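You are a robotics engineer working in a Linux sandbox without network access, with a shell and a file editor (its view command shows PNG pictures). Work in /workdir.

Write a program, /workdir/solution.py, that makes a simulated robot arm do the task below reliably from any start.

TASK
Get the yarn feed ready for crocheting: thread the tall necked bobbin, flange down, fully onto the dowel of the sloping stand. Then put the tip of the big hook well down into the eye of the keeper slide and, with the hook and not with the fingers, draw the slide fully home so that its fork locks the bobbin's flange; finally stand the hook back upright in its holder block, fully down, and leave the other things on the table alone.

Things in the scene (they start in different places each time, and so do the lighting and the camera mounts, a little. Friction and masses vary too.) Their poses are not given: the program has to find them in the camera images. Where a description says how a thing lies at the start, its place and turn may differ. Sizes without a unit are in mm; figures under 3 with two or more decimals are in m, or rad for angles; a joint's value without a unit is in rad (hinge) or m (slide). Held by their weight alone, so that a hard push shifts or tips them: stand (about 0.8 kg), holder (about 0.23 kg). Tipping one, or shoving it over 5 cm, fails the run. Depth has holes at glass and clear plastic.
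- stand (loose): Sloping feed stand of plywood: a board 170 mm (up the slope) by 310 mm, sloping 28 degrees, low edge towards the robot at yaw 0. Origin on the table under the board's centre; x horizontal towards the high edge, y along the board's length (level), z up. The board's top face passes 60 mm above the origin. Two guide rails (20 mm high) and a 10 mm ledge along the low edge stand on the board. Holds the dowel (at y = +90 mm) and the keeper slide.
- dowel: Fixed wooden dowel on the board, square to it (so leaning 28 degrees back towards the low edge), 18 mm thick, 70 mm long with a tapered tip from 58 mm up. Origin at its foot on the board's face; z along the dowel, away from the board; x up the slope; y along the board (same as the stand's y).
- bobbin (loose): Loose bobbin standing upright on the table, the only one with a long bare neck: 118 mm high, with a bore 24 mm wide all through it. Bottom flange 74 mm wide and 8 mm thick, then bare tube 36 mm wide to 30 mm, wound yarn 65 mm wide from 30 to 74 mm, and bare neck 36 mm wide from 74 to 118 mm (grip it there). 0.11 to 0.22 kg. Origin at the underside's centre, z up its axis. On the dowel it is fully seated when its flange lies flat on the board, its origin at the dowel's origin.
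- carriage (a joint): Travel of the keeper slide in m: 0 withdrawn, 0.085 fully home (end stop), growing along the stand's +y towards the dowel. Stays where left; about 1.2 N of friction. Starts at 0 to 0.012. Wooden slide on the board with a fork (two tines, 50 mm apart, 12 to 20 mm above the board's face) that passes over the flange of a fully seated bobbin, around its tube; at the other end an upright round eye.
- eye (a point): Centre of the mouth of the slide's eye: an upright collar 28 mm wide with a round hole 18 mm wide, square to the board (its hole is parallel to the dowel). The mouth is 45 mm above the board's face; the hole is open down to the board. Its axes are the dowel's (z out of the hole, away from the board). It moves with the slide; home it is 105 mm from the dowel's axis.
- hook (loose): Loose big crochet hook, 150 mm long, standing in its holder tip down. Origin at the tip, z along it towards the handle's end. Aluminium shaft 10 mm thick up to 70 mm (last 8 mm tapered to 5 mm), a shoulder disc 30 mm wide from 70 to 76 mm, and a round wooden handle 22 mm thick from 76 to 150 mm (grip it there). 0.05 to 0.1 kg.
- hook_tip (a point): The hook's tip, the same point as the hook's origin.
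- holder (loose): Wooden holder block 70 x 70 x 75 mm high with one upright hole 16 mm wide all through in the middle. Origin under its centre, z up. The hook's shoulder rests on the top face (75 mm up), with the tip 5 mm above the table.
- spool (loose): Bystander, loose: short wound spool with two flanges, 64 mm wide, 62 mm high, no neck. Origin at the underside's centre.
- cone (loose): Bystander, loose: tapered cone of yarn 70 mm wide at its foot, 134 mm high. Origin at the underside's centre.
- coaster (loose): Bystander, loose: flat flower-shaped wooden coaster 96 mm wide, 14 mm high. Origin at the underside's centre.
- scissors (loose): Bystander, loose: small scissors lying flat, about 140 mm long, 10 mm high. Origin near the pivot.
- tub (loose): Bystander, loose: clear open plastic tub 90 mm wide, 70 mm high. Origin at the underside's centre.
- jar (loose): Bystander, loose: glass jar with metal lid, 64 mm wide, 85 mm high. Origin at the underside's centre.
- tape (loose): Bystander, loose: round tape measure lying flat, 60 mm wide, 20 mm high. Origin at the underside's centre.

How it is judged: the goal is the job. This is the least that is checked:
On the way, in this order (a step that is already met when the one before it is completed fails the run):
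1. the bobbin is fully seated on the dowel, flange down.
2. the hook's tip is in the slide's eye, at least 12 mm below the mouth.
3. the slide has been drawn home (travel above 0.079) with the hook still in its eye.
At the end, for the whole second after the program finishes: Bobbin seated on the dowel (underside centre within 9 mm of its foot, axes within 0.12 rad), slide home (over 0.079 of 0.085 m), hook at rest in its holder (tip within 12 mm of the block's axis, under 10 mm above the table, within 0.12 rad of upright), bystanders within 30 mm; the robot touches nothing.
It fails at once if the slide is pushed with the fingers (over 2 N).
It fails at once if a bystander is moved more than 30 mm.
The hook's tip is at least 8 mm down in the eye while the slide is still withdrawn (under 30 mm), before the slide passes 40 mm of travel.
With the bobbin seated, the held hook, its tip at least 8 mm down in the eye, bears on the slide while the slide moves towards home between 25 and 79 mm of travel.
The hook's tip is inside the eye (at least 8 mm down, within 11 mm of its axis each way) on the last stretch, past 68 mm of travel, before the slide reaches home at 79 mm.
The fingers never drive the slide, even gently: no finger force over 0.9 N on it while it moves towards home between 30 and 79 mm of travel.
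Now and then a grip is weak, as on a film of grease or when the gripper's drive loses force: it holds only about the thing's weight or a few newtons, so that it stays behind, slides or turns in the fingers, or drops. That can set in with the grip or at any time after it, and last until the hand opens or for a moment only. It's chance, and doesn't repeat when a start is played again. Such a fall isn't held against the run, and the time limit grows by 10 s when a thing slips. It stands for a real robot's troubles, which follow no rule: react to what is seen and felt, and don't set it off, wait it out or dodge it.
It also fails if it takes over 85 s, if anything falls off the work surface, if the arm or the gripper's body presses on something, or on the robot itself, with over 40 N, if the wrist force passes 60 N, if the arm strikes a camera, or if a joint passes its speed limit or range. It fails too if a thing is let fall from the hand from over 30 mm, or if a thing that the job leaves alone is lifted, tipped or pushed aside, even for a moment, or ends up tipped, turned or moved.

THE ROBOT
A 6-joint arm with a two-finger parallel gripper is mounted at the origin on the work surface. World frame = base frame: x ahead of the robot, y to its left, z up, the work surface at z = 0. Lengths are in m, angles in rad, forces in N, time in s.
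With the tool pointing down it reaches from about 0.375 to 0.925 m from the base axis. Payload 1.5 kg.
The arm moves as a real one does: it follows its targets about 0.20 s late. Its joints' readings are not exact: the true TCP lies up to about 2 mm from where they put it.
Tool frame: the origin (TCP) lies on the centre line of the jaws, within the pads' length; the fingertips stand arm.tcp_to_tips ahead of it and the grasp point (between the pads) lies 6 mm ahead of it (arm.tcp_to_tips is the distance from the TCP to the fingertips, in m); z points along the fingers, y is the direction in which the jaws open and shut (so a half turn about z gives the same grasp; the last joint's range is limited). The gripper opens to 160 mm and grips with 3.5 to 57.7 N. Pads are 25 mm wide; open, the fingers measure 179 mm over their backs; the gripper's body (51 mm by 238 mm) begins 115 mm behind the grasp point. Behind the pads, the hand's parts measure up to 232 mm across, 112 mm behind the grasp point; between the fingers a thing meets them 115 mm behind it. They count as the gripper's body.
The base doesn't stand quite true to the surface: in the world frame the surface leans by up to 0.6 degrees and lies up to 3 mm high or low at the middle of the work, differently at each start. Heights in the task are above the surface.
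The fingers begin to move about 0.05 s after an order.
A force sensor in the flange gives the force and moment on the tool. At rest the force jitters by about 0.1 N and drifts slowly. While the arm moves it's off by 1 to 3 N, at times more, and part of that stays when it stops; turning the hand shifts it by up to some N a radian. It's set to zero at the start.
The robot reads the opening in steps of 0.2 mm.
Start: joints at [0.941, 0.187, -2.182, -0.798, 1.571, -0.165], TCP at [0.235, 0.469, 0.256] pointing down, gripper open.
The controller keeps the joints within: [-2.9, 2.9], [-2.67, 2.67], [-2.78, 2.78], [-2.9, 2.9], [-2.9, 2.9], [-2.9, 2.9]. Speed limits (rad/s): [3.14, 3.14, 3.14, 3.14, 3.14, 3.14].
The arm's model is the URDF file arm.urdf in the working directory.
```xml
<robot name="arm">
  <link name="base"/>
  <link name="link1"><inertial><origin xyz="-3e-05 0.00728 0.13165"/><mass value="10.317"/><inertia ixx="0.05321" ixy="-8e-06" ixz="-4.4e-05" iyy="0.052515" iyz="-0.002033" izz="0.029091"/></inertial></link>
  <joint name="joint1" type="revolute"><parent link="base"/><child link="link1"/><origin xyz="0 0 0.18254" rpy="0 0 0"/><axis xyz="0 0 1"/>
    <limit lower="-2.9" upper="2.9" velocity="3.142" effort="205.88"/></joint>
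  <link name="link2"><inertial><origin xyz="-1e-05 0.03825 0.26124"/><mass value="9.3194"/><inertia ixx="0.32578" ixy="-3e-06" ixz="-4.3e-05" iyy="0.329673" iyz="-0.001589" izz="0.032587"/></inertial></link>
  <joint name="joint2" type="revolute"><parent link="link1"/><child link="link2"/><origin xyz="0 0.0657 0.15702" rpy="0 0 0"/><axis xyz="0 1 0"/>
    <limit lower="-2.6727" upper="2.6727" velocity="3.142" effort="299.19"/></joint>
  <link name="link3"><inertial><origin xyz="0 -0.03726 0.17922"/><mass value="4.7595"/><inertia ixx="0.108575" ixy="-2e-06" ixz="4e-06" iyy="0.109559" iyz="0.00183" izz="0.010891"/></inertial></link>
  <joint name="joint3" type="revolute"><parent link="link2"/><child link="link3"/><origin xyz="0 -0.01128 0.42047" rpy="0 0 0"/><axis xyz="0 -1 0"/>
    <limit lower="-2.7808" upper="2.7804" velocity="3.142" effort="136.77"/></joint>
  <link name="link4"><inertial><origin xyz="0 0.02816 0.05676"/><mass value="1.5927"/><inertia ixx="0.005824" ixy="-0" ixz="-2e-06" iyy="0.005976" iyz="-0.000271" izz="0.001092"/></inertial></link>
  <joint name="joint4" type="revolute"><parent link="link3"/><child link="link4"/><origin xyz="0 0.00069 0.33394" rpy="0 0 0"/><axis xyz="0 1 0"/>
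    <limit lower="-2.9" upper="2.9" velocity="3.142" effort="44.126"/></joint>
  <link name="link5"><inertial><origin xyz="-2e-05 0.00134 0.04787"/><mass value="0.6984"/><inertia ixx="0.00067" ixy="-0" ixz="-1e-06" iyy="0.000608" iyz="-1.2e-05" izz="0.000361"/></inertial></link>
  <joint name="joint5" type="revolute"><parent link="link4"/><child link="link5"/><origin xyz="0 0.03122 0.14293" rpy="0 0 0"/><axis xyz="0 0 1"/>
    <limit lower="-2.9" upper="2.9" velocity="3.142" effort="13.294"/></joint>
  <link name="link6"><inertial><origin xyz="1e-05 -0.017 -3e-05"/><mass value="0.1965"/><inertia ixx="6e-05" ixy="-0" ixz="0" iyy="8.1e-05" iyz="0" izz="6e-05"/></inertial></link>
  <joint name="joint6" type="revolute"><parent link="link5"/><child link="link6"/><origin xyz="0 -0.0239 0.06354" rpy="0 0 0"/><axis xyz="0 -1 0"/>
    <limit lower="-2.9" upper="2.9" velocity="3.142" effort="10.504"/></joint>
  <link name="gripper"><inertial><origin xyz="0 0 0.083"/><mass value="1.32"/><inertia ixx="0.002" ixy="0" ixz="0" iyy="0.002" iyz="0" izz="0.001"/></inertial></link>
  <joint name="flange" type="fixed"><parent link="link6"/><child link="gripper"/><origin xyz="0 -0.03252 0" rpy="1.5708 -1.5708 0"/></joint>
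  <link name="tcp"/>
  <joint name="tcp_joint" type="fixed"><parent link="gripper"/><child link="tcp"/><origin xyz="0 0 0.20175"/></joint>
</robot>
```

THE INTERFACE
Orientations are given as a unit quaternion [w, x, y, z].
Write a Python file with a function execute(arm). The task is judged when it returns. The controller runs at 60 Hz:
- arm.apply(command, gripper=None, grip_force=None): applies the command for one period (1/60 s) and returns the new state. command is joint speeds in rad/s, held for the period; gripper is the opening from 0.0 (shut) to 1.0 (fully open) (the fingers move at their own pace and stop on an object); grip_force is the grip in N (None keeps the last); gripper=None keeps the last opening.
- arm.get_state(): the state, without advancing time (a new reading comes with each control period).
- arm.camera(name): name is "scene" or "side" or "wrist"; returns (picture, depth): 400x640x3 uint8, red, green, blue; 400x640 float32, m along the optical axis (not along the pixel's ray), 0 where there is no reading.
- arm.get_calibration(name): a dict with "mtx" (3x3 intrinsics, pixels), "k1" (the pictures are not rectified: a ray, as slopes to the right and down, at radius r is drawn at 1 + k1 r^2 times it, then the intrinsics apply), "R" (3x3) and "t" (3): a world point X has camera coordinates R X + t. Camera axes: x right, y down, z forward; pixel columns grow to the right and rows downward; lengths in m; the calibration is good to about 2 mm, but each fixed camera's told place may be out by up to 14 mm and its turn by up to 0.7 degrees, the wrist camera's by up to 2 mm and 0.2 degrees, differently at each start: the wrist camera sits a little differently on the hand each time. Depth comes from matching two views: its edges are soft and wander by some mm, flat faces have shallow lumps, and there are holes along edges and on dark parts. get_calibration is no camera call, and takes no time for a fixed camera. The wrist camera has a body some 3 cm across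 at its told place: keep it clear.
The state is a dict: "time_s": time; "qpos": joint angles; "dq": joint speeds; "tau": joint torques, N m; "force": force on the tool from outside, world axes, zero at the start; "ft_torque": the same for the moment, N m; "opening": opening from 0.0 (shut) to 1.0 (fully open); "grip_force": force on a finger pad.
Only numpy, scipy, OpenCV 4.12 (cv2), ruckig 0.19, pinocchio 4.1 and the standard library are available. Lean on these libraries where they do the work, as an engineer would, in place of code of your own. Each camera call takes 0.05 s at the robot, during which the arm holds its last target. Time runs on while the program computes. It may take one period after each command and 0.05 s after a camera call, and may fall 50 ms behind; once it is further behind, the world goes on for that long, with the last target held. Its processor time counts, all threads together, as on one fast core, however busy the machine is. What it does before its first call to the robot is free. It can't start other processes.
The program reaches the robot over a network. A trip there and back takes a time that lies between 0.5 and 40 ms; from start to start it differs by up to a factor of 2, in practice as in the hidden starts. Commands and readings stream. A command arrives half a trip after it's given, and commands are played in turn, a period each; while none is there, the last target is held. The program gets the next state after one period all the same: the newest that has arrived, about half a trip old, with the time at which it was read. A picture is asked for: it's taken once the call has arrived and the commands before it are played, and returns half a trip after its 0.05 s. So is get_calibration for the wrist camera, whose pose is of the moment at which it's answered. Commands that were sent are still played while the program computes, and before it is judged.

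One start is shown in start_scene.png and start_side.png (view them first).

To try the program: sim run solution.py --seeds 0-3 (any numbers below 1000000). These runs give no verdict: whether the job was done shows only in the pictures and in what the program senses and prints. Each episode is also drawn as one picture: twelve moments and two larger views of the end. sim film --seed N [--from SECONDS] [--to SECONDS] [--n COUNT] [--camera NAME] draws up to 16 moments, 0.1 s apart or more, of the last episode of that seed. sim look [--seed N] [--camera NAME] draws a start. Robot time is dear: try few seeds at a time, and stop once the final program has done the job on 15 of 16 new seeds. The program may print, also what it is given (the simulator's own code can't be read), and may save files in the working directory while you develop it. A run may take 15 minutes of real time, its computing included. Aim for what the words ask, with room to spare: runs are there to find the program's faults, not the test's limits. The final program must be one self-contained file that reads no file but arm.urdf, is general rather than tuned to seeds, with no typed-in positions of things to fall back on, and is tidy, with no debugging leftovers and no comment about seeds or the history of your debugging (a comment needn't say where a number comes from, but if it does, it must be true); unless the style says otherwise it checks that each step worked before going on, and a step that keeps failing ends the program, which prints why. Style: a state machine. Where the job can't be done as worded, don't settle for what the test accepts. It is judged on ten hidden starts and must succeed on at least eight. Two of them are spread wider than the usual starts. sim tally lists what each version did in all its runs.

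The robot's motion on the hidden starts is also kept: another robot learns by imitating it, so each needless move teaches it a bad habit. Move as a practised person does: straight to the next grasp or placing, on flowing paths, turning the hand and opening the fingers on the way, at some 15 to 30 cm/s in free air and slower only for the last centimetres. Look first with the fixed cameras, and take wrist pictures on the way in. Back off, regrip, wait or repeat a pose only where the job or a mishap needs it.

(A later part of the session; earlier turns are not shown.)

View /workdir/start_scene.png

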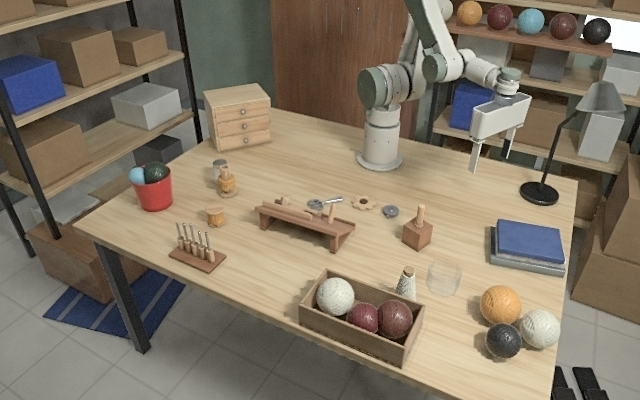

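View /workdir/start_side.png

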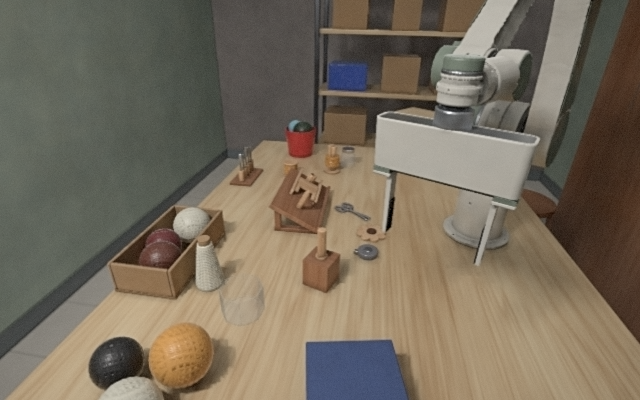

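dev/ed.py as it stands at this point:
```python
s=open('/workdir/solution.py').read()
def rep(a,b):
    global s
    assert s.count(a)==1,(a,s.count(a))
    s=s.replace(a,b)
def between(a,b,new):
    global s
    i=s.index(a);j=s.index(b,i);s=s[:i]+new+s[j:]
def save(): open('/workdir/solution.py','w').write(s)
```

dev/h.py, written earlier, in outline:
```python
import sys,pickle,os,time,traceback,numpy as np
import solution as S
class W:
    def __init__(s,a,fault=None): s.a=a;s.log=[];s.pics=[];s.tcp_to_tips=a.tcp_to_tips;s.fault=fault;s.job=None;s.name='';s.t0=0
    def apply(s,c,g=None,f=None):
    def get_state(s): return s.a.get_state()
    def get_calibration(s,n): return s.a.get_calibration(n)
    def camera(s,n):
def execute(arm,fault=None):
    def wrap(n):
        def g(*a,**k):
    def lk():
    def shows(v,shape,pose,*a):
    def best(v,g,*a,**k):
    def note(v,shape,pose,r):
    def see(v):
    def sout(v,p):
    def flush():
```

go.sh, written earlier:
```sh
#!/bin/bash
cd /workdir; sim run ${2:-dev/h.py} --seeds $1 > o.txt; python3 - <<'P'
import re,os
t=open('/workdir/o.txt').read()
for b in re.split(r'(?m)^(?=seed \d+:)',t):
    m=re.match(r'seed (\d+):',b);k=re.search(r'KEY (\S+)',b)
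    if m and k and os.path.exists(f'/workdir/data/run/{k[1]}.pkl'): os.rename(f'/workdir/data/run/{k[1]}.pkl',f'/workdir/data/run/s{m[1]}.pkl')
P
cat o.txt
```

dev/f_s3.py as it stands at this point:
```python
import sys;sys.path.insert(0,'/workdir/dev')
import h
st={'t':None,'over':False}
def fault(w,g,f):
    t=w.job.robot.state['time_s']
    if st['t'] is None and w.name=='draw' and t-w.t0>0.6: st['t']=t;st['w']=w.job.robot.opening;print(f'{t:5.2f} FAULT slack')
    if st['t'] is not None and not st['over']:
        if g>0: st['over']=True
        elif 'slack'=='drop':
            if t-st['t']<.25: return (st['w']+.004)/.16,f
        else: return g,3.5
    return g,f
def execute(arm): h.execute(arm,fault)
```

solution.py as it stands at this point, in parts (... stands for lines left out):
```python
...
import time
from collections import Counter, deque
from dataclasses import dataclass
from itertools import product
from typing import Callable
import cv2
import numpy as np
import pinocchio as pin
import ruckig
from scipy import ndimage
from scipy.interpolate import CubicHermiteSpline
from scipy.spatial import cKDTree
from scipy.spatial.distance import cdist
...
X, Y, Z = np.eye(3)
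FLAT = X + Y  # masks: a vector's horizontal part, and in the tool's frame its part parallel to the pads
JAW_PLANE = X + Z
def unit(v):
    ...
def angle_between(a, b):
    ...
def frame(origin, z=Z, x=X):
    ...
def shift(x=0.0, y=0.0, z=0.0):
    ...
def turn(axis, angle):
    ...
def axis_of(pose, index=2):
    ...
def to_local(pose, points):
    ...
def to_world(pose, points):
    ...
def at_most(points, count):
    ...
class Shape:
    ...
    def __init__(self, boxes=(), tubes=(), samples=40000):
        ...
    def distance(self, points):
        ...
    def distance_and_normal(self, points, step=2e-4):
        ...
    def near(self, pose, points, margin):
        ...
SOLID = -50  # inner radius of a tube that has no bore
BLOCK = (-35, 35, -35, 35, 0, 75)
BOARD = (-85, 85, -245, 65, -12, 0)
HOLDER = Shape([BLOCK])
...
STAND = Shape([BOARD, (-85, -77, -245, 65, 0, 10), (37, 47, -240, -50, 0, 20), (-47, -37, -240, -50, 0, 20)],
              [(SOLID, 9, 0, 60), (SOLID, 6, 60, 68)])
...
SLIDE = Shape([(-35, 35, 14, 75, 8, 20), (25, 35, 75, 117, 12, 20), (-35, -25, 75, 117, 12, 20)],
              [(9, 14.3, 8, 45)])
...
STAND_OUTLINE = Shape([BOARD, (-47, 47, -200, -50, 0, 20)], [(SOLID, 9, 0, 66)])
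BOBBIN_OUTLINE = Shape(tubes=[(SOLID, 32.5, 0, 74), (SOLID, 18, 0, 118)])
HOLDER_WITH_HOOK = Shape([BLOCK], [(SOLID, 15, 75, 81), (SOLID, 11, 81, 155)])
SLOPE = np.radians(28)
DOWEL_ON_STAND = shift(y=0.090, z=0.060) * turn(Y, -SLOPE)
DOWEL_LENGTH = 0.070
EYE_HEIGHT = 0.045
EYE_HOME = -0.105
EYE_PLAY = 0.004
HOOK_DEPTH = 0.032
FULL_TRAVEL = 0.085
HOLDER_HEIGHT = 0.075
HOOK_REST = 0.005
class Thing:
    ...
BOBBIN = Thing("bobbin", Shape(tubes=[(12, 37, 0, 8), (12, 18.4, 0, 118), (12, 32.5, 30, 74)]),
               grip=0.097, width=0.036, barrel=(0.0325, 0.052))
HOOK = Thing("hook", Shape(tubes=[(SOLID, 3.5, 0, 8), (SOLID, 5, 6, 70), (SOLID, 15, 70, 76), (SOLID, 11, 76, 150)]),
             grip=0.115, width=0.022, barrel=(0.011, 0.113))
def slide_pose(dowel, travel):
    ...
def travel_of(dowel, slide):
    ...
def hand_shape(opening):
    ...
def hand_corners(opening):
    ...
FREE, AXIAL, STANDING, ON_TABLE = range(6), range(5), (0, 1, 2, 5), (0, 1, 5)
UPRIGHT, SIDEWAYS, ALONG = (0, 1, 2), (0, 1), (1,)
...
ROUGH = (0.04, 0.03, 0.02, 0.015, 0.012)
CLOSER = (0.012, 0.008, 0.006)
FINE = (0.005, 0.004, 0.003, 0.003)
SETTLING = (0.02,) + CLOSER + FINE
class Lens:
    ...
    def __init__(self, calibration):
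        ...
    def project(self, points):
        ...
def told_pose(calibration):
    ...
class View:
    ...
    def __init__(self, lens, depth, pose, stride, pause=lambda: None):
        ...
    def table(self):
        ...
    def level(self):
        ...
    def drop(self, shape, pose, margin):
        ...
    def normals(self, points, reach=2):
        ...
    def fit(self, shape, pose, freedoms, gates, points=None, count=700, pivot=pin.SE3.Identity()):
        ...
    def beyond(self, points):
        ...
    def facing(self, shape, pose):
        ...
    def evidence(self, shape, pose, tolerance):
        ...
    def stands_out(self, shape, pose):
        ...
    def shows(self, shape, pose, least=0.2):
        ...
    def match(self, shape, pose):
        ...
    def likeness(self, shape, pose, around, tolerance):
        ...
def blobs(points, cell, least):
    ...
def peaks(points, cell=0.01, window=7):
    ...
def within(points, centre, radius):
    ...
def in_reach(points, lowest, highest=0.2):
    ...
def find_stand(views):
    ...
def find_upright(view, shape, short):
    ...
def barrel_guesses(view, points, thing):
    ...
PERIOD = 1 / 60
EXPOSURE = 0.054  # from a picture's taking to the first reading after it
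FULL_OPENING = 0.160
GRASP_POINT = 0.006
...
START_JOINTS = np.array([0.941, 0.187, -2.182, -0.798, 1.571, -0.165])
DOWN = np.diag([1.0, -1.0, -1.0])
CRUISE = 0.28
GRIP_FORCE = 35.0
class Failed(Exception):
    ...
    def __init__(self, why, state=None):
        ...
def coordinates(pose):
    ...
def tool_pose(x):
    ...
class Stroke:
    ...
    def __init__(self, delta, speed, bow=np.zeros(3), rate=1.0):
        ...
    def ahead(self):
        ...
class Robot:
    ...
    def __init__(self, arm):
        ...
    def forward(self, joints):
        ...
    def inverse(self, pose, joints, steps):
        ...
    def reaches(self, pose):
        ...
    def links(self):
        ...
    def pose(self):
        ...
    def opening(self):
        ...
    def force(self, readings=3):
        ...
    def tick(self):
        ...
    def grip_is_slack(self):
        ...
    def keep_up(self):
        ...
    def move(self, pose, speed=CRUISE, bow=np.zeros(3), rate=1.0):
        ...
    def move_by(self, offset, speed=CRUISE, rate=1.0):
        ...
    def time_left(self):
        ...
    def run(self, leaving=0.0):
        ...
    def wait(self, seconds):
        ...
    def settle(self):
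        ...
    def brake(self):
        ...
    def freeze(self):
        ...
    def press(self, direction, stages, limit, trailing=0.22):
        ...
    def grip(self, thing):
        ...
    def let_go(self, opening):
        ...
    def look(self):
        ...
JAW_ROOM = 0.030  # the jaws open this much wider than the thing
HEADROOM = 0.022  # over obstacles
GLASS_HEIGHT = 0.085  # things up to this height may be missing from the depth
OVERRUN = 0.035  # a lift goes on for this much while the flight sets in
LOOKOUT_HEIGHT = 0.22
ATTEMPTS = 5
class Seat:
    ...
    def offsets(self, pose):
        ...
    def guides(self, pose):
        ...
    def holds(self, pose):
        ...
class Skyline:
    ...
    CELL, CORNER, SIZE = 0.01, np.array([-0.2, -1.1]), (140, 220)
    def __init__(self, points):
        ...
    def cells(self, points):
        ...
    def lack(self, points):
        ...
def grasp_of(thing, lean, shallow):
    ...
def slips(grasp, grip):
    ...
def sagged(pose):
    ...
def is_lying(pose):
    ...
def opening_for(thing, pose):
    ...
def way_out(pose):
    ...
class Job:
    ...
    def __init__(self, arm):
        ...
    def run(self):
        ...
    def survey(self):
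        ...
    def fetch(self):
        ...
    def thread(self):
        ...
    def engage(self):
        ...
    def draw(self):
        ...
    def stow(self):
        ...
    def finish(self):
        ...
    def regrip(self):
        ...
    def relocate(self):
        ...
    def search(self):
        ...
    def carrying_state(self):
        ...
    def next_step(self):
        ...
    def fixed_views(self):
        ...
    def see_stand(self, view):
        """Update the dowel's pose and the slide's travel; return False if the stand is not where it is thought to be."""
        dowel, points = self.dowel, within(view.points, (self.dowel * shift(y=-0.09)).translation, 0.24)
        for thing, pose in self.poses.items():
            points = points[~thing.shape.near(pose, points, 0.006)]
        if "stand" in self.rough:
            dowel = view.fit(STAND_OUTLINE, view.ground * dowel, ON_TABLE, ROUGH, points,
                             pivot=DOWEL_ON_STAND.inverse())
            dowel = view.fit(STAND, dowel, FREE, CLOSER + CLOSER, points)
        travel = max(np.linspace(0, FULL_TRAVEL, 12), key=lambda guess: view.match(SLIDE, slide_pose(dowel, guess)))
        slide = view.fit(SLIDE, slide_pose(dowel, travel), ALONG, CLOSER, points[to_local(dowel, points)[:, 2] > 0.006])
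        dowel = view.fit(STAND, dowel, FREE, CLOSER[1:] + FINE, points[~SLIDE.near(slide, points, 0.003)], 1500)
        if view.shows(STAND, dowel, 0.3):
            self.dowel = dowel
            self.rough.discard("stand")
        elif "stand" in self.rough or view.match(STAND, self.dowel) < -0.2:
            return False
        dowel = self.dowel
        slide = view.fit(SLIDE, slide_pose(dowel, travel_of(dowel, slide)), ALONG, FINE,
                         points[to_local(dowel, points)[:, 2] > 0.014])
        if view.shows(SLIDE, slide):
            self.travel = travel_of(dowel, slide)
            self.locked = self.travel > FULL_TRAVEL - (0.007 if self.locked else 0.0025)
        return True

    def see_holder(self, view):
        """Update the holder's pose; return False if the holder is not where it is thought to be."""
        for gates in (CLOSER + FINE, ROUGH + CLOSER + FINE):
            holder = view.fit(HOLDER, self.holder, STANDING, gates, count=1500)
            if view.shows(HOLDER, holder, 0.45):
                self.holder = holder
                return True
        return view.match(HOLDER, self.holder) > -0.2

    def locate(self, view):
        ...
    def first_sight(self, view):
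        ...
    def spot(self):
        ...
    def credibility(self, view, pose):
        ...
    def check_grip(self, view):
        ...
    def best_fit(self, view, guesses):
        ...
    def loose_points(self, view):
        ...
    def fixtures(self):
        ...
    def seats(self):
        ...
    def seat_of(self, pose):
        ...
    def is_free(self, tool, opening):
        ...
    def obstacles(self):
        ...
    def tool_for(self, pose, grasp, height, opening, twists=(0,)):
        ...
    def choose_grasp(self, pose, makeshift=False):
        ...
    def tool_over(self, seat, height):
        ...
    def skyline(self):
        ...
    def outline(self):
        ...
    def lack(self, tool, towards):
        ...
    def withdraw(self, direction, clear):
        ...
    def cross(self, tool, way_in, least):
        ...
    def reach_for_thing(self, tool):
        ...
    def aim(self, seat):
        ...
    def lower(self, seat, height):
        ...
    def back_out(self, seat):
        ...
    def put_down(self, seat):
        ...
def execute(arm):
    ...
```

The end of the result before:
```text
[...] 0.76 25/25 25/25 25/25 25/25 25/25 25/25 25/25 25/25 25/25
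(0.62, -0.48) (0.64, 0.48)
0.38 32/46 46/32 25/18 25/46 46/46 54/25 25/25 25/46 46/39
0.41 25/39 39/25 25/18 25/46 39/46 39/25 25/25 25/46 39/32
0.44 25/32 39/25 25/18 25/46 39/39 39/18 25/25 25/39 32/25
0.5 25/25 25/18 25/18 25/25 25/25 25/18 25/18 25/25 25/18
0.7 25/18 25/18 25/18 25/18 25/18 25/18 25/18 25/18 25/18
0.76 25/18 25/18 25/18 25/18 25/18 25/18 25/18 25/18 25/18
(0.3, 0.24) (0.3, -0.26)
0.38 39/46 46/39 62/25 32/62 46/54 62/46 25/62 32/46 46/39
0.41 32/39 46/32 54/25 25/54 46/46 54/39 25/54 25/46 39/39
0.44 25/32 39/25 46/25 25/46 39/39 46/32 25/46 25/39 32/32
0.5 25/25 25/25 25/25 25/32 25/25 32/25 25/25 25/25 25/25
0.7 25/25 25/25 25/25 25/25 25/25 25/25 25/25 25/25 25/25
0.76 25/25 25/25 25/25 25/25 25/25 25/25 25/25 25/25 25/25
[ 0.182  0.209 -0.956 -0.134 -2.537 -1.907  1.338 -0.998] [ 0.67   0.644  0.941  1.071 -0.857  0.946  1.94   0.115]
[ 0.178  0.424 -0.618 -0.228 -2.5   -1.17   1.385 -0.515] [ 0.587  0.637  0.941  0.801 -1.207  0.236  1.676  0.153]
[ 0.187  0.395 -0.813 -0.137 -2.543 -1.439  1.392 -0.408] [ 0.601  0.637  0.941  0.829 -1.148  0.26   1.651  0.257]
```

```bash
cd /workdir; sed -n 989p solution.py; python3 - <<'E'
import sys;sys.path.insert(0,'dev')
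from ed import *
rep("if view.shows(STAND, dowel, 0.3):",'if view.shows(STAND, dowel, 0.2 if "stand" in self.rough else 0.3):')
rep('''"""Update the dowel's pose and the slide's travel; return False if the stand is not where it is thought to be."""''','''"""Update the dowel's pose and the slide's travel; return False if the stand is not where it should be."""''')
rep("if the holder is not where it is thought to be","if the holder is not where it should be")
save()
E
cat > dev/f_gr.py <<'E'
import sys;sys.path.insert(0,'/workdir/dev')
import h
done={};st={'t':None}
class A:
    def __init__(s,a): s.a=a;s.tcp_to_tips=a.tcp_to_tips;s.camera=a.camera;s.get_state=a.get_state;s.get_calibration=a.get_calibration
    def apply(s,*a):
        r=dict(s.a.apply(*a))
        if st['t'] is not None: r['grip_force']=35.
        return r
def fault(w,g,f):
    r=w.job.robot;t=r.state['time_s'];key=(w.name,w.job.thing.name)
    if r.holding and w.name in('fetch','stow') and key not in done and st['t'] is None:
        done[key]=1;st['t']=t;st['w']=r.opening;print(f'{t:5.2f} FAULT grease')
    if st['t'] is not None:
        if g>0 or t-st['t']>.75: st['t']=None
        else: return (st['w']+.002)/.16,f
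    return g,f
def execute(arm): h.execute(A(arm),fault)
E
F='travel|stand True|holder True|press False|cand'; dev/go.sh 35-36 dev/f_gr.py | grep -Ev "$F";  dev/go.sh 34 dev/f_s3.py | grep -Ev "$F" | sed -n '1,2p;/FAULT/,$p'
```

```text
        """Update the dowel's pose and the slide's travel; return False if the stand is not where it is thought to be."""
seed 35: ran (34.6 s, 0.23 s of it while the program computed)
  peaks (forces smoothed over 0.04 s; joint_speed as a share of its limit): {'wrist_N': 5.65, 'joint_speed': 0.38}
  printed:
     0.00 == survey
     0.00 == fetch
     4.37 FAULT grease
     4.82    p3 bobbin True 0.61/0.04 [ 402.2 -225.3    0.1] inhand [ 8.7  1.4 21.7] lean 24.8 roll -0.2
    In state 'fetch': the bobbin slid in the fingers; going on with 'regrip'.
     4.82 == regrip
    In state 'regrip': the bobbin slipped out of the fingers; going on with 'search'.
     5.28 == search
     5.92 == fetch
     6.06    p5 bobbin True 0.62/0.03 [ 402.5 -225.    -0.9] ax[ 0.1 -0.1 10. ]
     7.72    p6 bobbin True 0.60/0.03 [ 398.8 -224.3   15.8] inhand [-0.4  0.9  7.4] lean 24.8 roll -0.0
     7.72 == thread
     9.65    p7 bobbin True 0.59/0.03 [436.  158.7 155.2] inhand [-0.3  1.1  7.3] lean 24.6 roll 0.3
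    11.68    p8 bobbin True 0.61/0.02 [478.1 193.2  59.3] inhand [-0.4  0.9  7.5] lean 24.4 roll 0.2
    12.01    p9 bobbin True 0.60/0.04 [474.3 192.   57.1] inseat [-3.9 -0.5 -1. ] 0.6deg
    12.01 == fetch
    13.20    p10 hwh True 0.77/0.07 [365.5 420.2   1.9] ax[ 0.  -0.1 10. ]
    14.54 FAULT grease
    14.99    p11 hook True 0.66/0.02 [365.7 419.    6.2] inhand [ 9.2  0.8 22.3] lean 25.2 roll 0.2
    In state 'fetch': the hook slid in the fingers; going on with 'regrip'.
    14.99 == regrip
    In state 'regrip': the hook slipped out of the fingers; going on with 'search'.
    15.45 == search
    15.85    p12 stand False 0.17/0.01 [478.9 192.   61.4] ax[-4.5 -1.1  8.9]
    16.07 == fetch
    16.09    p13 hook True 0.74/0.03 [366.7 418.2   6.8] inseat [ 0.5 -2.1  4.8] 0.7deg
    17.87    p14 hook True 0.74/0.07 [363.6 416.   26.3] inhand [0.  1.3 7.2] lean 24.5 roll 0.7
    17.87 == engage
    20.01    p15 hook True 0.81/0.06 [480.3  17.8 141.2] inhand [0.1 1.1 7.4] lean 24.6 roll 0.4
    21.43    p16 hook True 0.77/0.08 [512.7   7.2  70.7] inhand [0.  1.3 7.3] lean 24.5 roll 0.4
    21.43 == draw
    23.09    p17 hook True 0.70/0.12 [493.1 100.1  72.1] inhand [0.1 0.6 7.2] lean 25.0 roll 2.0
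    23.09 == stow
    23.09 FAULT grease
    In state 'stow': the hook slipped out of the fingers; going on with 'search'.
    24.00 == search
    24.60 == fetch
    25.20    p19 hook True 0.67/0.11 [505.4  96.4  63. ] ax[-6.6 -1.7  7.3]
    27.86    p20 hook True 0.75/0.07 [485.8  90.4  79.2] inhand [0.3 1.  7.9] lean 46.3 roll -0.1
    27.86 == stow
    29.81    p21 hook True 0.77/0.06 [367.8 401.1 118. ] inhand [0.3 1.1 8. ] lean 46.4 roll -0.1
    31.77    p22 hook True 0.68/0.01 [363.9 417.5   8.3] inhand [0.2 1.1 7.9] lean 46.0 roll -0.4
    32.10    p23 hook True 0.67/0.03 [364.  418.3   8.3] inseat [ 0.  -0.1  4.2] 0.2deg
    32.10 == finish
    Done: the bobbin is seated and locked, and the hook is back in its holder.
    KEY 0.228037 33.2
seed 36: ran (37.74 s, 0.26 s of it while the program computed)
  peaks (forces smoothed over 0.04 s; joint_speed as a share of its limit): {'wrist_N': 8.5, 'joint_speed': 0.45}
  printed:
     0.00 == survey
     0.00 == fetch
     4.97 FAULT grease
     5.42    p3 bobbin True 0.62/0.03 [ 352.3 -369.9    0.8] inhand [ 8.   1.5 22.4] lean 25.1 roll -0.1
    In state 'fetch': the bobbin slid in the fingers; going on with 'regrip'.
     5.42 == regrip
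    In state 'regrip': the bobbin slipped out of the fingers; going on with 'search'.
     5.89 == search
     6.29    p4 stand False 0.14/0.02 [535.3  91.4  62.8] ax[-4.6  0.2  8.9]
     6.53 == fetch
     6.66    p5 bobbin True 0.63/0.04 [ 352.3 -369.9    1.7] ax[ 0.1 -0.1 10. ]
     8.32    p6 bobbin True 0.60/0.03 [ 348.8 -368.6   18.1] inhand [-0.5  1.4  7.5] lean 25.0 roll -0.1
     8.32 == thread
    10.00    p7 bobbin True 0.59/0.03 [459.2 -63.2 137.3] inhand [-0.6  1.3  7.4] lean 24.9 roll -0.3
    10.59    p8 bobbin True 0.60/0.01 [483.7  74.2 153.3] inhand [-0.6  1.3  7.3] lean 24.7 roll -0.3
    12.51    press True axial 5.8 lateral 2.2 short -1.1
    12.51    p9 bobbin True 0.59/0.04 [533.4  90.6  59.2] inhand [-0.6  1.4  7.5] lean 24.5 roll -0.2
    12.81    p10 bobbin True 0.62/0.03 [529.4  90.6  56.9] inseat [-3.9 -0.3 -0.8] 0.3deg
    12.81 == fetch
    13.97    p11 hwh True 0.73/0.10 [395.4 303.    0.4] ax[ 0.1 -0.  10. ]
    15.28 FAULT grease
    15.73    p12 hook True 0.67/0.03 [395.4 301.    6.2] inhand [ 9.   1.1 22.5] lean 25.2 roll -0.1
    In state 'fetch': the hook slid in the fingers; going on with 'regrip'.
    15.73 == regrip
    In state 'regrip': the hook slipped out of the fingers; going on with 'search'.
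    16.18 == search
    16.57    p13 stand False 0.19/0.00 [534.2  90.4  60.6] ax[-4.6  0.2  8.9]
    16.76 == fetch
    16.77    p14 hook True 0.73/0.06 [395.8 300.9   5.4] inseat [ 1.1 -2.8  4.9] 0.3deg
    18.52    p15 hook True 0.73/0.05 [392.6 298.5  22.3] inhand [-0.5  1.4  7.3] lean 24.8 roll 0.3
    18.52 == engage
    20.52    p16 hook True 0.79/0.06 [485.4 -71.1 141.5] inhand [-0.5  1.6  7.3] lean 24.9 roll 0.7
    21.92    p17 hook True 0.77/0.06 [517.8 -89.8  71.8] inhand [-0.5  1.5  7.4] lean 24.8 roll 0.4
    21.92 == draw
    23.46    p18 hook True 0.73/0.10 [522.9  -5.4  72.2] inhand [-0.4  1.3  7.3] lean 25.1 roll 2.0
    23.52 == stow
    23.52 FAULT grease
    In state 'stow': the hook slipped out of the fingers; going on with 'search'.
    24.43 == search
    25.02 == fetch
    25.53    p20 hook True 0.66/0.13 [533.3 -12.8  62.9] ax[-6.7  0.3  7.4]
    In state 'fetch': the grip on the hook lost its force; going on with 'regrip'.
    27.40 == regrip
    27.78    p21 hook True 0.74/0.05 [530.2 -14.2  67.1] inhand [-0.8  1.5 10.3] lean 41.8 roll -0.1
    28.43    press True axial 9.5 lateral 1.5 short -1.0
    28.43    p22 hook True 0.71/0.05 [532.5 -14.8  61.8] inhand [-0.9  1.4 10.1] lean 42.0 roll -0.1
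    28.94    p23 hook True 0.77/0.08 [535.5 -14.3  63.1] ax[-6.8  0.3  7.3]
    28.94 == fetch
    31.27    p24 hook True 0.80/0.06 [512.4 -14.   80.5] inhand [-1.5  1.5  7. ] lean 39.0 roll 0.5
    31.27 == stow
    33.03    p25 hook True 0.77/0.07 [396.7 284.8 121.3] inhand [-1.4  1.4  7. ] lean 39.0 roll 0.6
    35.00    p26 hook True 0.69/0.02 [393.7 298.9   6.1] inhand [-1.4  1.5  6.9] lean 38.9 roll 0.7
    35.30    p27 hook True 0.71/0.03 [394.5 299.2   5.9] inseat [0.9 0.2 4.1] 0.3deg
    35.30 == finish
    Done: the bobbin is seated and locked, and the hook is back in its holder.
    KEY 0.188725 36.4
seed 35 drawn, picture: /workdir/pics/film_72_35.png
seed 36 drawn, picture: /workdir/pics/film_72_36.png
2 run
seed 34: ran (31.9 s, 0.17 s of it while the program computed)
  peaks (forces smoothed over 0.04 s; joint_speed as a share of its limit): {'wrist_N': 9.64, 'joint_speed': 0.59}
    16.64 FAULT slack
    In state 'draw': the grip on the hook lost its force; going on with 'regrip'.
    16.71 == regrip
    17.14    p12 hook True 0.74/0.08 [440.7  43.7  69.2] inhand [ 0.5 -0.2  5.9] lean 38.9 roll -0.8
    17.98    press True axial 6.3 lateral 1.4 short -0.6
    17.98    p13 hook True 0.73/0.05 [446.4  42.9  56.5] inhand [ 0.3 -0.3  5.7] lean 38.4 roll -1.8
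    18.50    p14 hook True 0.72/0.07 [453.6  40.9  60.7] ax[-6.8 -0.5  7.3]
    18.50 == fetch
    20.63 == draw
    21.69    p15 hook True 0.78/0.16 [449.1  65.2  73.3] inhand [1.7 1.  5.8] lean 66.8 roll -0.8
    In state 'draw': the hook slid in the fingers; going on with 'regrip'.
    21.73 == regrip
    21.82    p16 hook True 0.76/0.07 [439.   66.9  69.5] inhand [-0.3 -0.2  5.8] lean 62.0 roll -0.2
    22.62    press True axial 6.4 lateral 2.4 short -0.9
    22.62    p17 hook True 0.70/0.04 [444.7  68.   58. ] inhand [-0.4  0.1  5.8] lean 62.2 roll -0.0
    23.13    p18 hook True 0.70/0.07 [452.3  64.5  62.1] ax[-6.8 -0.5  7.3]
    23.13 == fetch
    25.75    p19 hook True 0.77/0.07 [430.   62.3  77.7] inhand [-1.3 -0.   9. ] lean 53.9 roll 0.1
    25.75 == stow
    27.42    p20 hook True 0.79/0.07 [404.8 286.2 117.9] inhand [-1.2 -0.1  8.9] lean 53.9 roll -0.2
    29.26    press True axial 9.4 lateral 2.0 short -1.9
    29.26    p21 hook True 0.69/0.02 [405.8 298.6   4.6] inhand [-1.1 -0.   9.1] lean 53.8 roll -0.2
    29.56    p22 hook True 0.66/0.06 [405.9 298.6   4.7] inseat [ 0.2 -0.   5.4] 0.1deg
    29.56 == finish
    Done: the bobbin is seated and locked, and the hook is back in its holder.
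    KEY 0.249592 30.6
seed 34 drawn, picture: /workdir/pics/film_73_34.png
1 run
```

```bash
cd /workdir; sed -n '/^    def run(self):$/,/def credibility/p' solution.py; python3 - <<'E'
import ast,re
s=open('/workdir/solution.py').read();t=ast.parse(s)
names={n.name for n in ast.walk(t) if isinstance(n,(ast.FunctionDef,ast.ClassDef))}|{n.id for n in ast.walk(t) if isinstance(n,ast.Name)}|{a.name for n in ast.walk(t) if isinstance(n,ast.ImportFrom) for a in n.names}
print('once:',[n for n in names if len(re.findall(r'\b'+n+r'\b',s))==1])
E
awk 'length>120{print FNR}' solution.py
```

```text
    def run(self):
        failures = Counter()
        while self.state != "done":
            try:
                self.state = getattr(self, self.state)()
            except Failed as failure:
                failures[self.state, self.thing] += 1
                self.robot.wary = False
                self.robot.brake()
                if failure.state is None or failures[self.state, self.thing] >= ATTEMPTS:
                    print(f"Giving up in state '{self.state}': {failure}.")
                    self.robot.holding = None
                    self.robot.settle()
                    return
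                print(f"In state '{self.state}': {failure}; going on with '{failure.state}'.")
                self.last_state, self.state = self.state, failure.state
        print("Done: the bobbin is seated and locked, and the hook is back in its holder.")

    # ------------------------------------------------------------ states

    def survey(self):
        """Find the stand, the holder and the bobbin with the fixed cameras."""
        views = self.fixed_views()
        self.dowel = find_stand(views)
        if self.dowel is None:
            raise Failed("the stand is not to be seen", "survey")
        for view in views:
            view.drop(STAND, self.dowel, 0.028)
            view.drop(SLIDE, self.in_eye.pose(), 0.04)
        found = []
        for shape, short in ((HOLDER_WITH_HOOK, 0.045), (BOBBIN_OUTLINE, 0.02)):
            candidates = []
            for view in views:
                candidates += find_upright(view, shape, short)
                score, pose = max(candidates, key=lambda candidate: candidate[0], default=(0, None))
                if score > 2.0:
                    break
            if score < 1.3:
                raise Failed("the holder or the bobbin is not to be seen", "survey")
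            found.append(pose)
            for view in views:
                view.drop(shape, pose, 0.04)
        self.holder, self.bobbin_place = found
        self.poses = {BOBBIN: self.bobbin_place, HOOK: self.holder * shift(z=HOOK_REST)}
        points = at_most(np.vstack([in_reach(view.points, 0.025, 0.45) for view in views]), 6000)
        links = self.robot.links()
        own = cdist(points, np.linspace(links[:-1], links[1:], 6).reshape(-1, 3)).min(1) < 0.15
        self.clutter = points[~(own & (points[:, 2] > 0.19))]
        return "fetch"

    def fetch(self):
        """Go to the thing, grip it and lift it clear."""
        robot, thing = self.robot, self.thing
        tool = self.choose_grasp(self.poses[thing])
        makeshift = tool is None
        if makeshift and (tool := self.choose_grasp(self.poses[thing], makeshift)) is None:
            raise Failed(f"the {thing.name} cannot be gripped where it is")
        self.reach_for_thing(tool)
        if not robot.grip(thing):
            robot.let_go(thing.width + JAW_ROOM)
            raise Failed(f"the fingers missed the {thing.name}", "search")
        place = self.poses.pop(thing)
        held = robot.pose.actInv(place * shift(z=thing.grip))
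        self.in_hand = frame(held.translation * JAW_PLANE, axis_of(held) * JAW_PLANE) * shift(z=-thing.grip)
        self.slipped = False
        seat = self.seat_of(place)
        way = way_out(place)
        if seat is self.in_eye and not makeshift:
            robot.move(self.tool_over(seat, EYE_HEIGHT - HOOK_DEPTH), 0.08)  # a hook left in the eye leans downhill
            robot.run(leaving=0.1)
            if not self.locked:
                return "draw"
            way = axis_of(self.dowel)
        start = robot.pose.translation
        self.withdraw(way, max(seat.mouth - seat.rest if seat else 0, 0.03))
        while robot.strokes and np.linalg.norm(robot.pose.translation - start) < 0.016:
            robot.tick()
        self.check_grip(robot.look())
        if self.slipped:
            raise Failed(f"the {thing.name} slid in the fingers", "regrip")
        return "relocate" if makeshift else self.carrying_state()

    def thread(self):
        """Slide the bobbin down the dowel and let go."""
        self.aim(self.on_dowel)
        return self.put_down(self.on_dowel)

    def engage(self):
        """Put the hook's tip well down into the slide's eye."""
        self.aim(self.in_eye)
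        aside, height, _ = self.lower(self.in_eye, EYE_HEIGHT - HOOK_DEPTH)
        if aside > 0.01 or height > EYE_HEIGHT - 0.02:
            self.back_out(self.in_eye)
            raise Failed("the hook's tip did not go down into the eye", "engage")
        if self.slipped:
            raise Failed("the hook slid in the fingers", "regrip")
        return "draw"

    def draw(self):
        """Draw the slide against its end stop with the hook, and see that it is home."""
        robot = self.robot
        robot.wary = True
        along = axis_of(self.dowel, 1)
        way = EYE_HOME + EYE_PLAY - self.dowel.actInv(tool_pose(robot.goal) * self.in_hand).translation[1]
        robot.press(along, [(way - 0.005, 0.1), (min(way, 0.005) + 0.003, 0.025)], 5.0)
        view = robot.look()
        robot.move_by(-0.004 * along)
        self.check_grip(view)
        if not self.see_stand(view) or not self.locked:
            again = "draw" if self.in_eye.guides(robot.pose * self.in_hand) else "engage"
            raise Failed(f"the slide is at {1000 * self.travel:.0f} mm", "regrip" if self.slipped else again)
        if self.slipped:
            raise Failed("the hook slid in the fingers", "regrip")
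        self.withdraw(axis_of(self.dowel), HOOK_DEPTH + 0.008)
        return "stow"

    def stow(self):
        """Stand the hook in its holder and let go."""
        self.aim(self.in_holder)
        return self.put_down(self.in_holder)

    def finish(self):
        """Come to rest with the fingers clear of the hook."""
        top = (self.poses[HOOK] * shift(z=HOOK.shape.high[2])).translation
        self.robot.move_by(max(top[2] + 0.03 - self.robot.goal[2], 0) * Z, 0.15)
        self.robot.settle()
        return "done"

    def regrip(self):
        """After a weak grip: set the thing down where it stands safely, to take it afresh."""
        robot = self.robot
        if self.last_state == "draw" or self.seat_of(robot.pose * self.in_hand):
            robot.settle()
        view = robot.look()
        self.check_grip(view)
        self.see_stand(view)
        seat = self.seat_of(view.tool * self.in_hand)
        if seat is None:
            if not self.slipped and not robot.grip_is_slack():
                robot.wary = True
                return self.carrying_state()
            seat = self.on_table if self.thing is BOBBIN else self.in_holder
            self.aim(seat)
        return self.put_down(seat)

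    def relocate(self):
        """Lay a thing that is held uselessly at the bobbin's empty place, turned so that it can be gripped well."""
        robot, thing = self.robot, self.thing
        robot.wary = False
        opening = thing.width + 0.6 * JAW_ROOM
        middle = (self.bobbin_place * shift(z=thing.shape.high[0] + 0.003)).translation
        heading = unit(axis_of(robot.pose * self.in_hand) * FLAT)
        for angle in np.radians([0, 30, -30, 60, -60, 90, -90, 120, -120, 150, -150, 180]):
            pose = frame(middle, turn(Z, angle).rotation @ heading, Z) * shift(z=-thing.shape.high[2] / 2)
            if thing.shape.near(pose, self.obstacles(), 0.025).any():
                continue
            placing = self.tool_for(pose, self.in_hand, 0.08, opening)
            if placing and self.choose_grasp(pose) is not None:
                break
        else:
            raise Failed(f"there is no room to lay the {thing.name} down")
        hover = self.cross(placing[0], Z, 0.05)
        robot.run(leaving=0.2)
        robot.press(-Z, [(hover - 0.03, 0.15), (0.03, 0.045)], 6.0)
        robot.let_go(opening)
        robot.move_by(0.07 * Z, 0.15)
        robot.run()
        return "search"

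    def search(self):
        """Find the lost thing with the wrist camera: from here, then from higher up, nearest places first."""
        robot, thing = self.robot, self.thing
        self.poses.pop(thing, None)
        here = robot.pose.translation
        robot.jaws = FULL_OPENING if here[2] > LOOKOUT_HEIGHT else thing.width + JAW_ROOM
        robot.wait(0.4)
        lookouts = [radius * np.array([np.cos(bearing), np.sin(bearing), 0])
                    for radius, bearing in product((0.44, 0.7), (-0.8, -0.4, 0, 0.4, 0.8))]
        lookouts.sort(key=lambda place: np.linalg.norm(place - here * FLAT))
        lookouts.insert(0, unit(here * FLAT) * np.clip(np.hypot(here[0], here[1]), 0.42, 0.75))
        while not self.spot():
            if not lookouts:
                raise Failed(f"the {thing.name} is nowhere to be seen")
            place = lookouts.pop(0)
            self.cross(frame(place + LOOKOUT_HEIGHT * Z, -Z, place), Z, 0)
            robot.run(leaving=0.3)
            robot.jaws = FULL_OPENING
            robot.settle()
        return self.next_step()

    def carrying_state(self):
        return "thread" if self.thing is BOBBIN else "stow" if self.locked else "engage"

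    def next_step(self):
        """The state to go on with, now that the hand is empty and the thing has been seen."""
        if self.thing is BOBBIN and self.on_dowel.holds(self.poses[BOBBIN]):
            self.thing = HOOK
        elif self.thing is HOOK and self.locked and self.in_holder.holds(self.poses[HOOK]):
            return "finish"
        return "fetch"

    # ------------------------------------------------------------ looking

    def fixed_views(self):
        views = []
        for name in ("scene", "side"):
            calibration = self.arm.get_calibration(name)
            views.append(View(Lens(calibration), self.arm.camera(name)[1], told_pose(calibration), 1))
            views[-1].level()
        return views

    def see_stand(self, view):
        """Update the dowel's pose and the slide's travel; return False if the stand is not where it should be."""
        dowel, points = self.dowel, within(view.points, (self.dowel * shift(y=-0.09)).translation, 0.24)
        for thing, pose in self.poses.items():
            points = points[~thing.shape.near(pose, points, 0.006)]
        if "stand" in self.rough:
            dowel = view.fit(STAND_OUTLINE, view.ground * dowel, ON_TABLE, ROUGH, points,
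                             pivot=DOWEL_ON_STAND.inverse())
            dowel = view.fit(STAND, dowel, FREE, CLOSER + CLOSER, points)
        travel = max(np.linspace(0, FULL_TRAVEL, 12), key=lambda guess: view.match(SLIDE, slide_pose(dowel, guess)))
        slide = view.fit(SLIDE, slide_pose(dowel, travel), ALONG, CLOSER, points[to_local(dowel, points)[:, 2] > 0.006])
        dowel = view.fit(STAND, dowel, FREE, CLOSER[1:] + FINE, points[~SLIDE.near(slide, points, 0.003)], 1500)
        if view.shows(STAND, dowel, 0.2 if "stand" in self.rough else 0.3):
            self.dowel = dowel
            self.rough.discard("stand")
        elif "stand" in self.rough or view.match(STAND, self.dowel) < -0.2:
            return False
        dowel = self.dowel
        slide = view.fit(SLIDE, slide_pose(dowel, travel_of(dowel, slide)), ALONG, FINE,
                         points[to_local(dowel, points)[:, 2] > 0.014])
        if view.shows(SLIDE, slide):
            self.travel = travel_of(dowel, slide)
            self.locked = self.travel > FULL_TRAVEL - (0.007 if self.locked else 0.0025)
        return True

    def see_holder(self, view):
        """Update the holder's pose; return False if the holder is not where it should be."""
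        for gates in (CLOSER + FINE, ROUGH + CLOSER + FINE):
            holder = view.fit(HOLDER, self.holder, STANDING, gates, count=1500)
            if view.shows(HOLDER, holder, 0.45):
                self.holder = holder
                return True
        return view.match(HOLDER, self.holder) > -0.2

    def locate(self, view):
        """Update the pose of the thing, which is not held; return whether the view shows it."""
        thing = self.thing
        if thing.name in self.rough:
            pose = self.first_sight(view)
        else:
            last = self.poses[thing]
            pose = self.best_fit(view, [last, sagged(last)])
        if pose is None:
            return False
        self.poses[thing] = pose
        self.rough.discard(thing.name)
        return True

    def first_sight(self, view):
        """The pose of the thing where it stands at the start, or None; also fixes its place or its holder."""
        thing, guess = self.thing, self.poses[self.thing].translation
        outline = BOBBIN_OUTLINE if thing is BOBBIN else HOLDER_WITH_HOOK
        points = within(view.points, guess, 0.1)
        level = to_local(view.ground, points)
        head = within(level[abs(level[:, 2] - outline.high[2] + 0.004) < 0.011], guess, 0.06)
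        if len(head) < 10:
            return None
        centre = np.median(head, 0) * FLAT
        base = view.ground * shift(*centre)
        if thing is BOBBIN:
            pose = view.fit(thing.shape, base, UPRIGHT, CLOSER + FINE, points)
            if not view.shows(thing.shape, pose):
                return None
            self.bobbin_place = pose
            return pose
        top = within(level[abs(level[:, 2] - HOLDER_HEIGHT) < 0.004], centre, 0.055)
        yaw = np.radians(cv2.minAreaRect(top[:, :2].astype(np.float32))[2]) if len(top) else 0
        holder = view.fit(outline, base * turn(Z, yaw), STANDING, CLOSER + FINE, points, 1500)
        if not view.shows(outline, holder):
            return None
        self.holder = holder
        return view.fit(thing.shape, holder * shift(z=HOOK_REST), SIDEWAYS, FINE,
                        points[level[:, 2] > HOLDER_HEIGHT + 0.008])

    def spot(self):
        """Look for the thing in any attitude, until it lies still; return whether it was found from here."""
        thing, last = self.thing, None
        for _ in range(8):
            view = self.robot.look()
            self.see_stand(view)
            if "hook" not in self.rough:
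                self.see_holder(view)
            points = in_reach(self.loose_points(view), -0.01)
            guesses = [seat.pose() * shift(z=seat.rest) for seat in self.seats()]
            guesses += [sagged(guess) for guess in guesses]
            guesses += [frame(top - thing.shape.high[2] * Z) for top in peaks(points)
                        if abs(top[2] - thing.shape.high[2]) < 0.012]
            fits = [view.fit(thing.shape, guess, AXIAL, SETTLING, points, 400)
                    for guess in (*guesses, *barrel_guesses(view, points, thing))]
            scores = [self.credibility(view, pose) for pose in fits]
            pose = fits[np.argmax(scores)]
            if max(scores) < 0.15 or not view.shows(thing.shape, pose):
                return False
            if self.seat_of(pose) or (last is not None and np.linalg.norm(pose.translation - last) < 0.003):
                break
            last = pose.translation
            self.robot.wait(0.25)
        else:
            return False
        self.poses[thing] = pose
        beside = within(points[~thing.shape.near(pose, points, 0.012)], pose.translation, 0.2)
        far = np.linalg.norm((self.clutter - pose.translation) * FLAT, axis=1) > 0.12
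        self.clutter = np.vstack([self.clutter[far], at_most(beside, 2000)])
        return True

    def credibility(self, view, pose):
once: ['zip', 'execute', 'super', 'Exception', 'enumerate', 'getattr']
```

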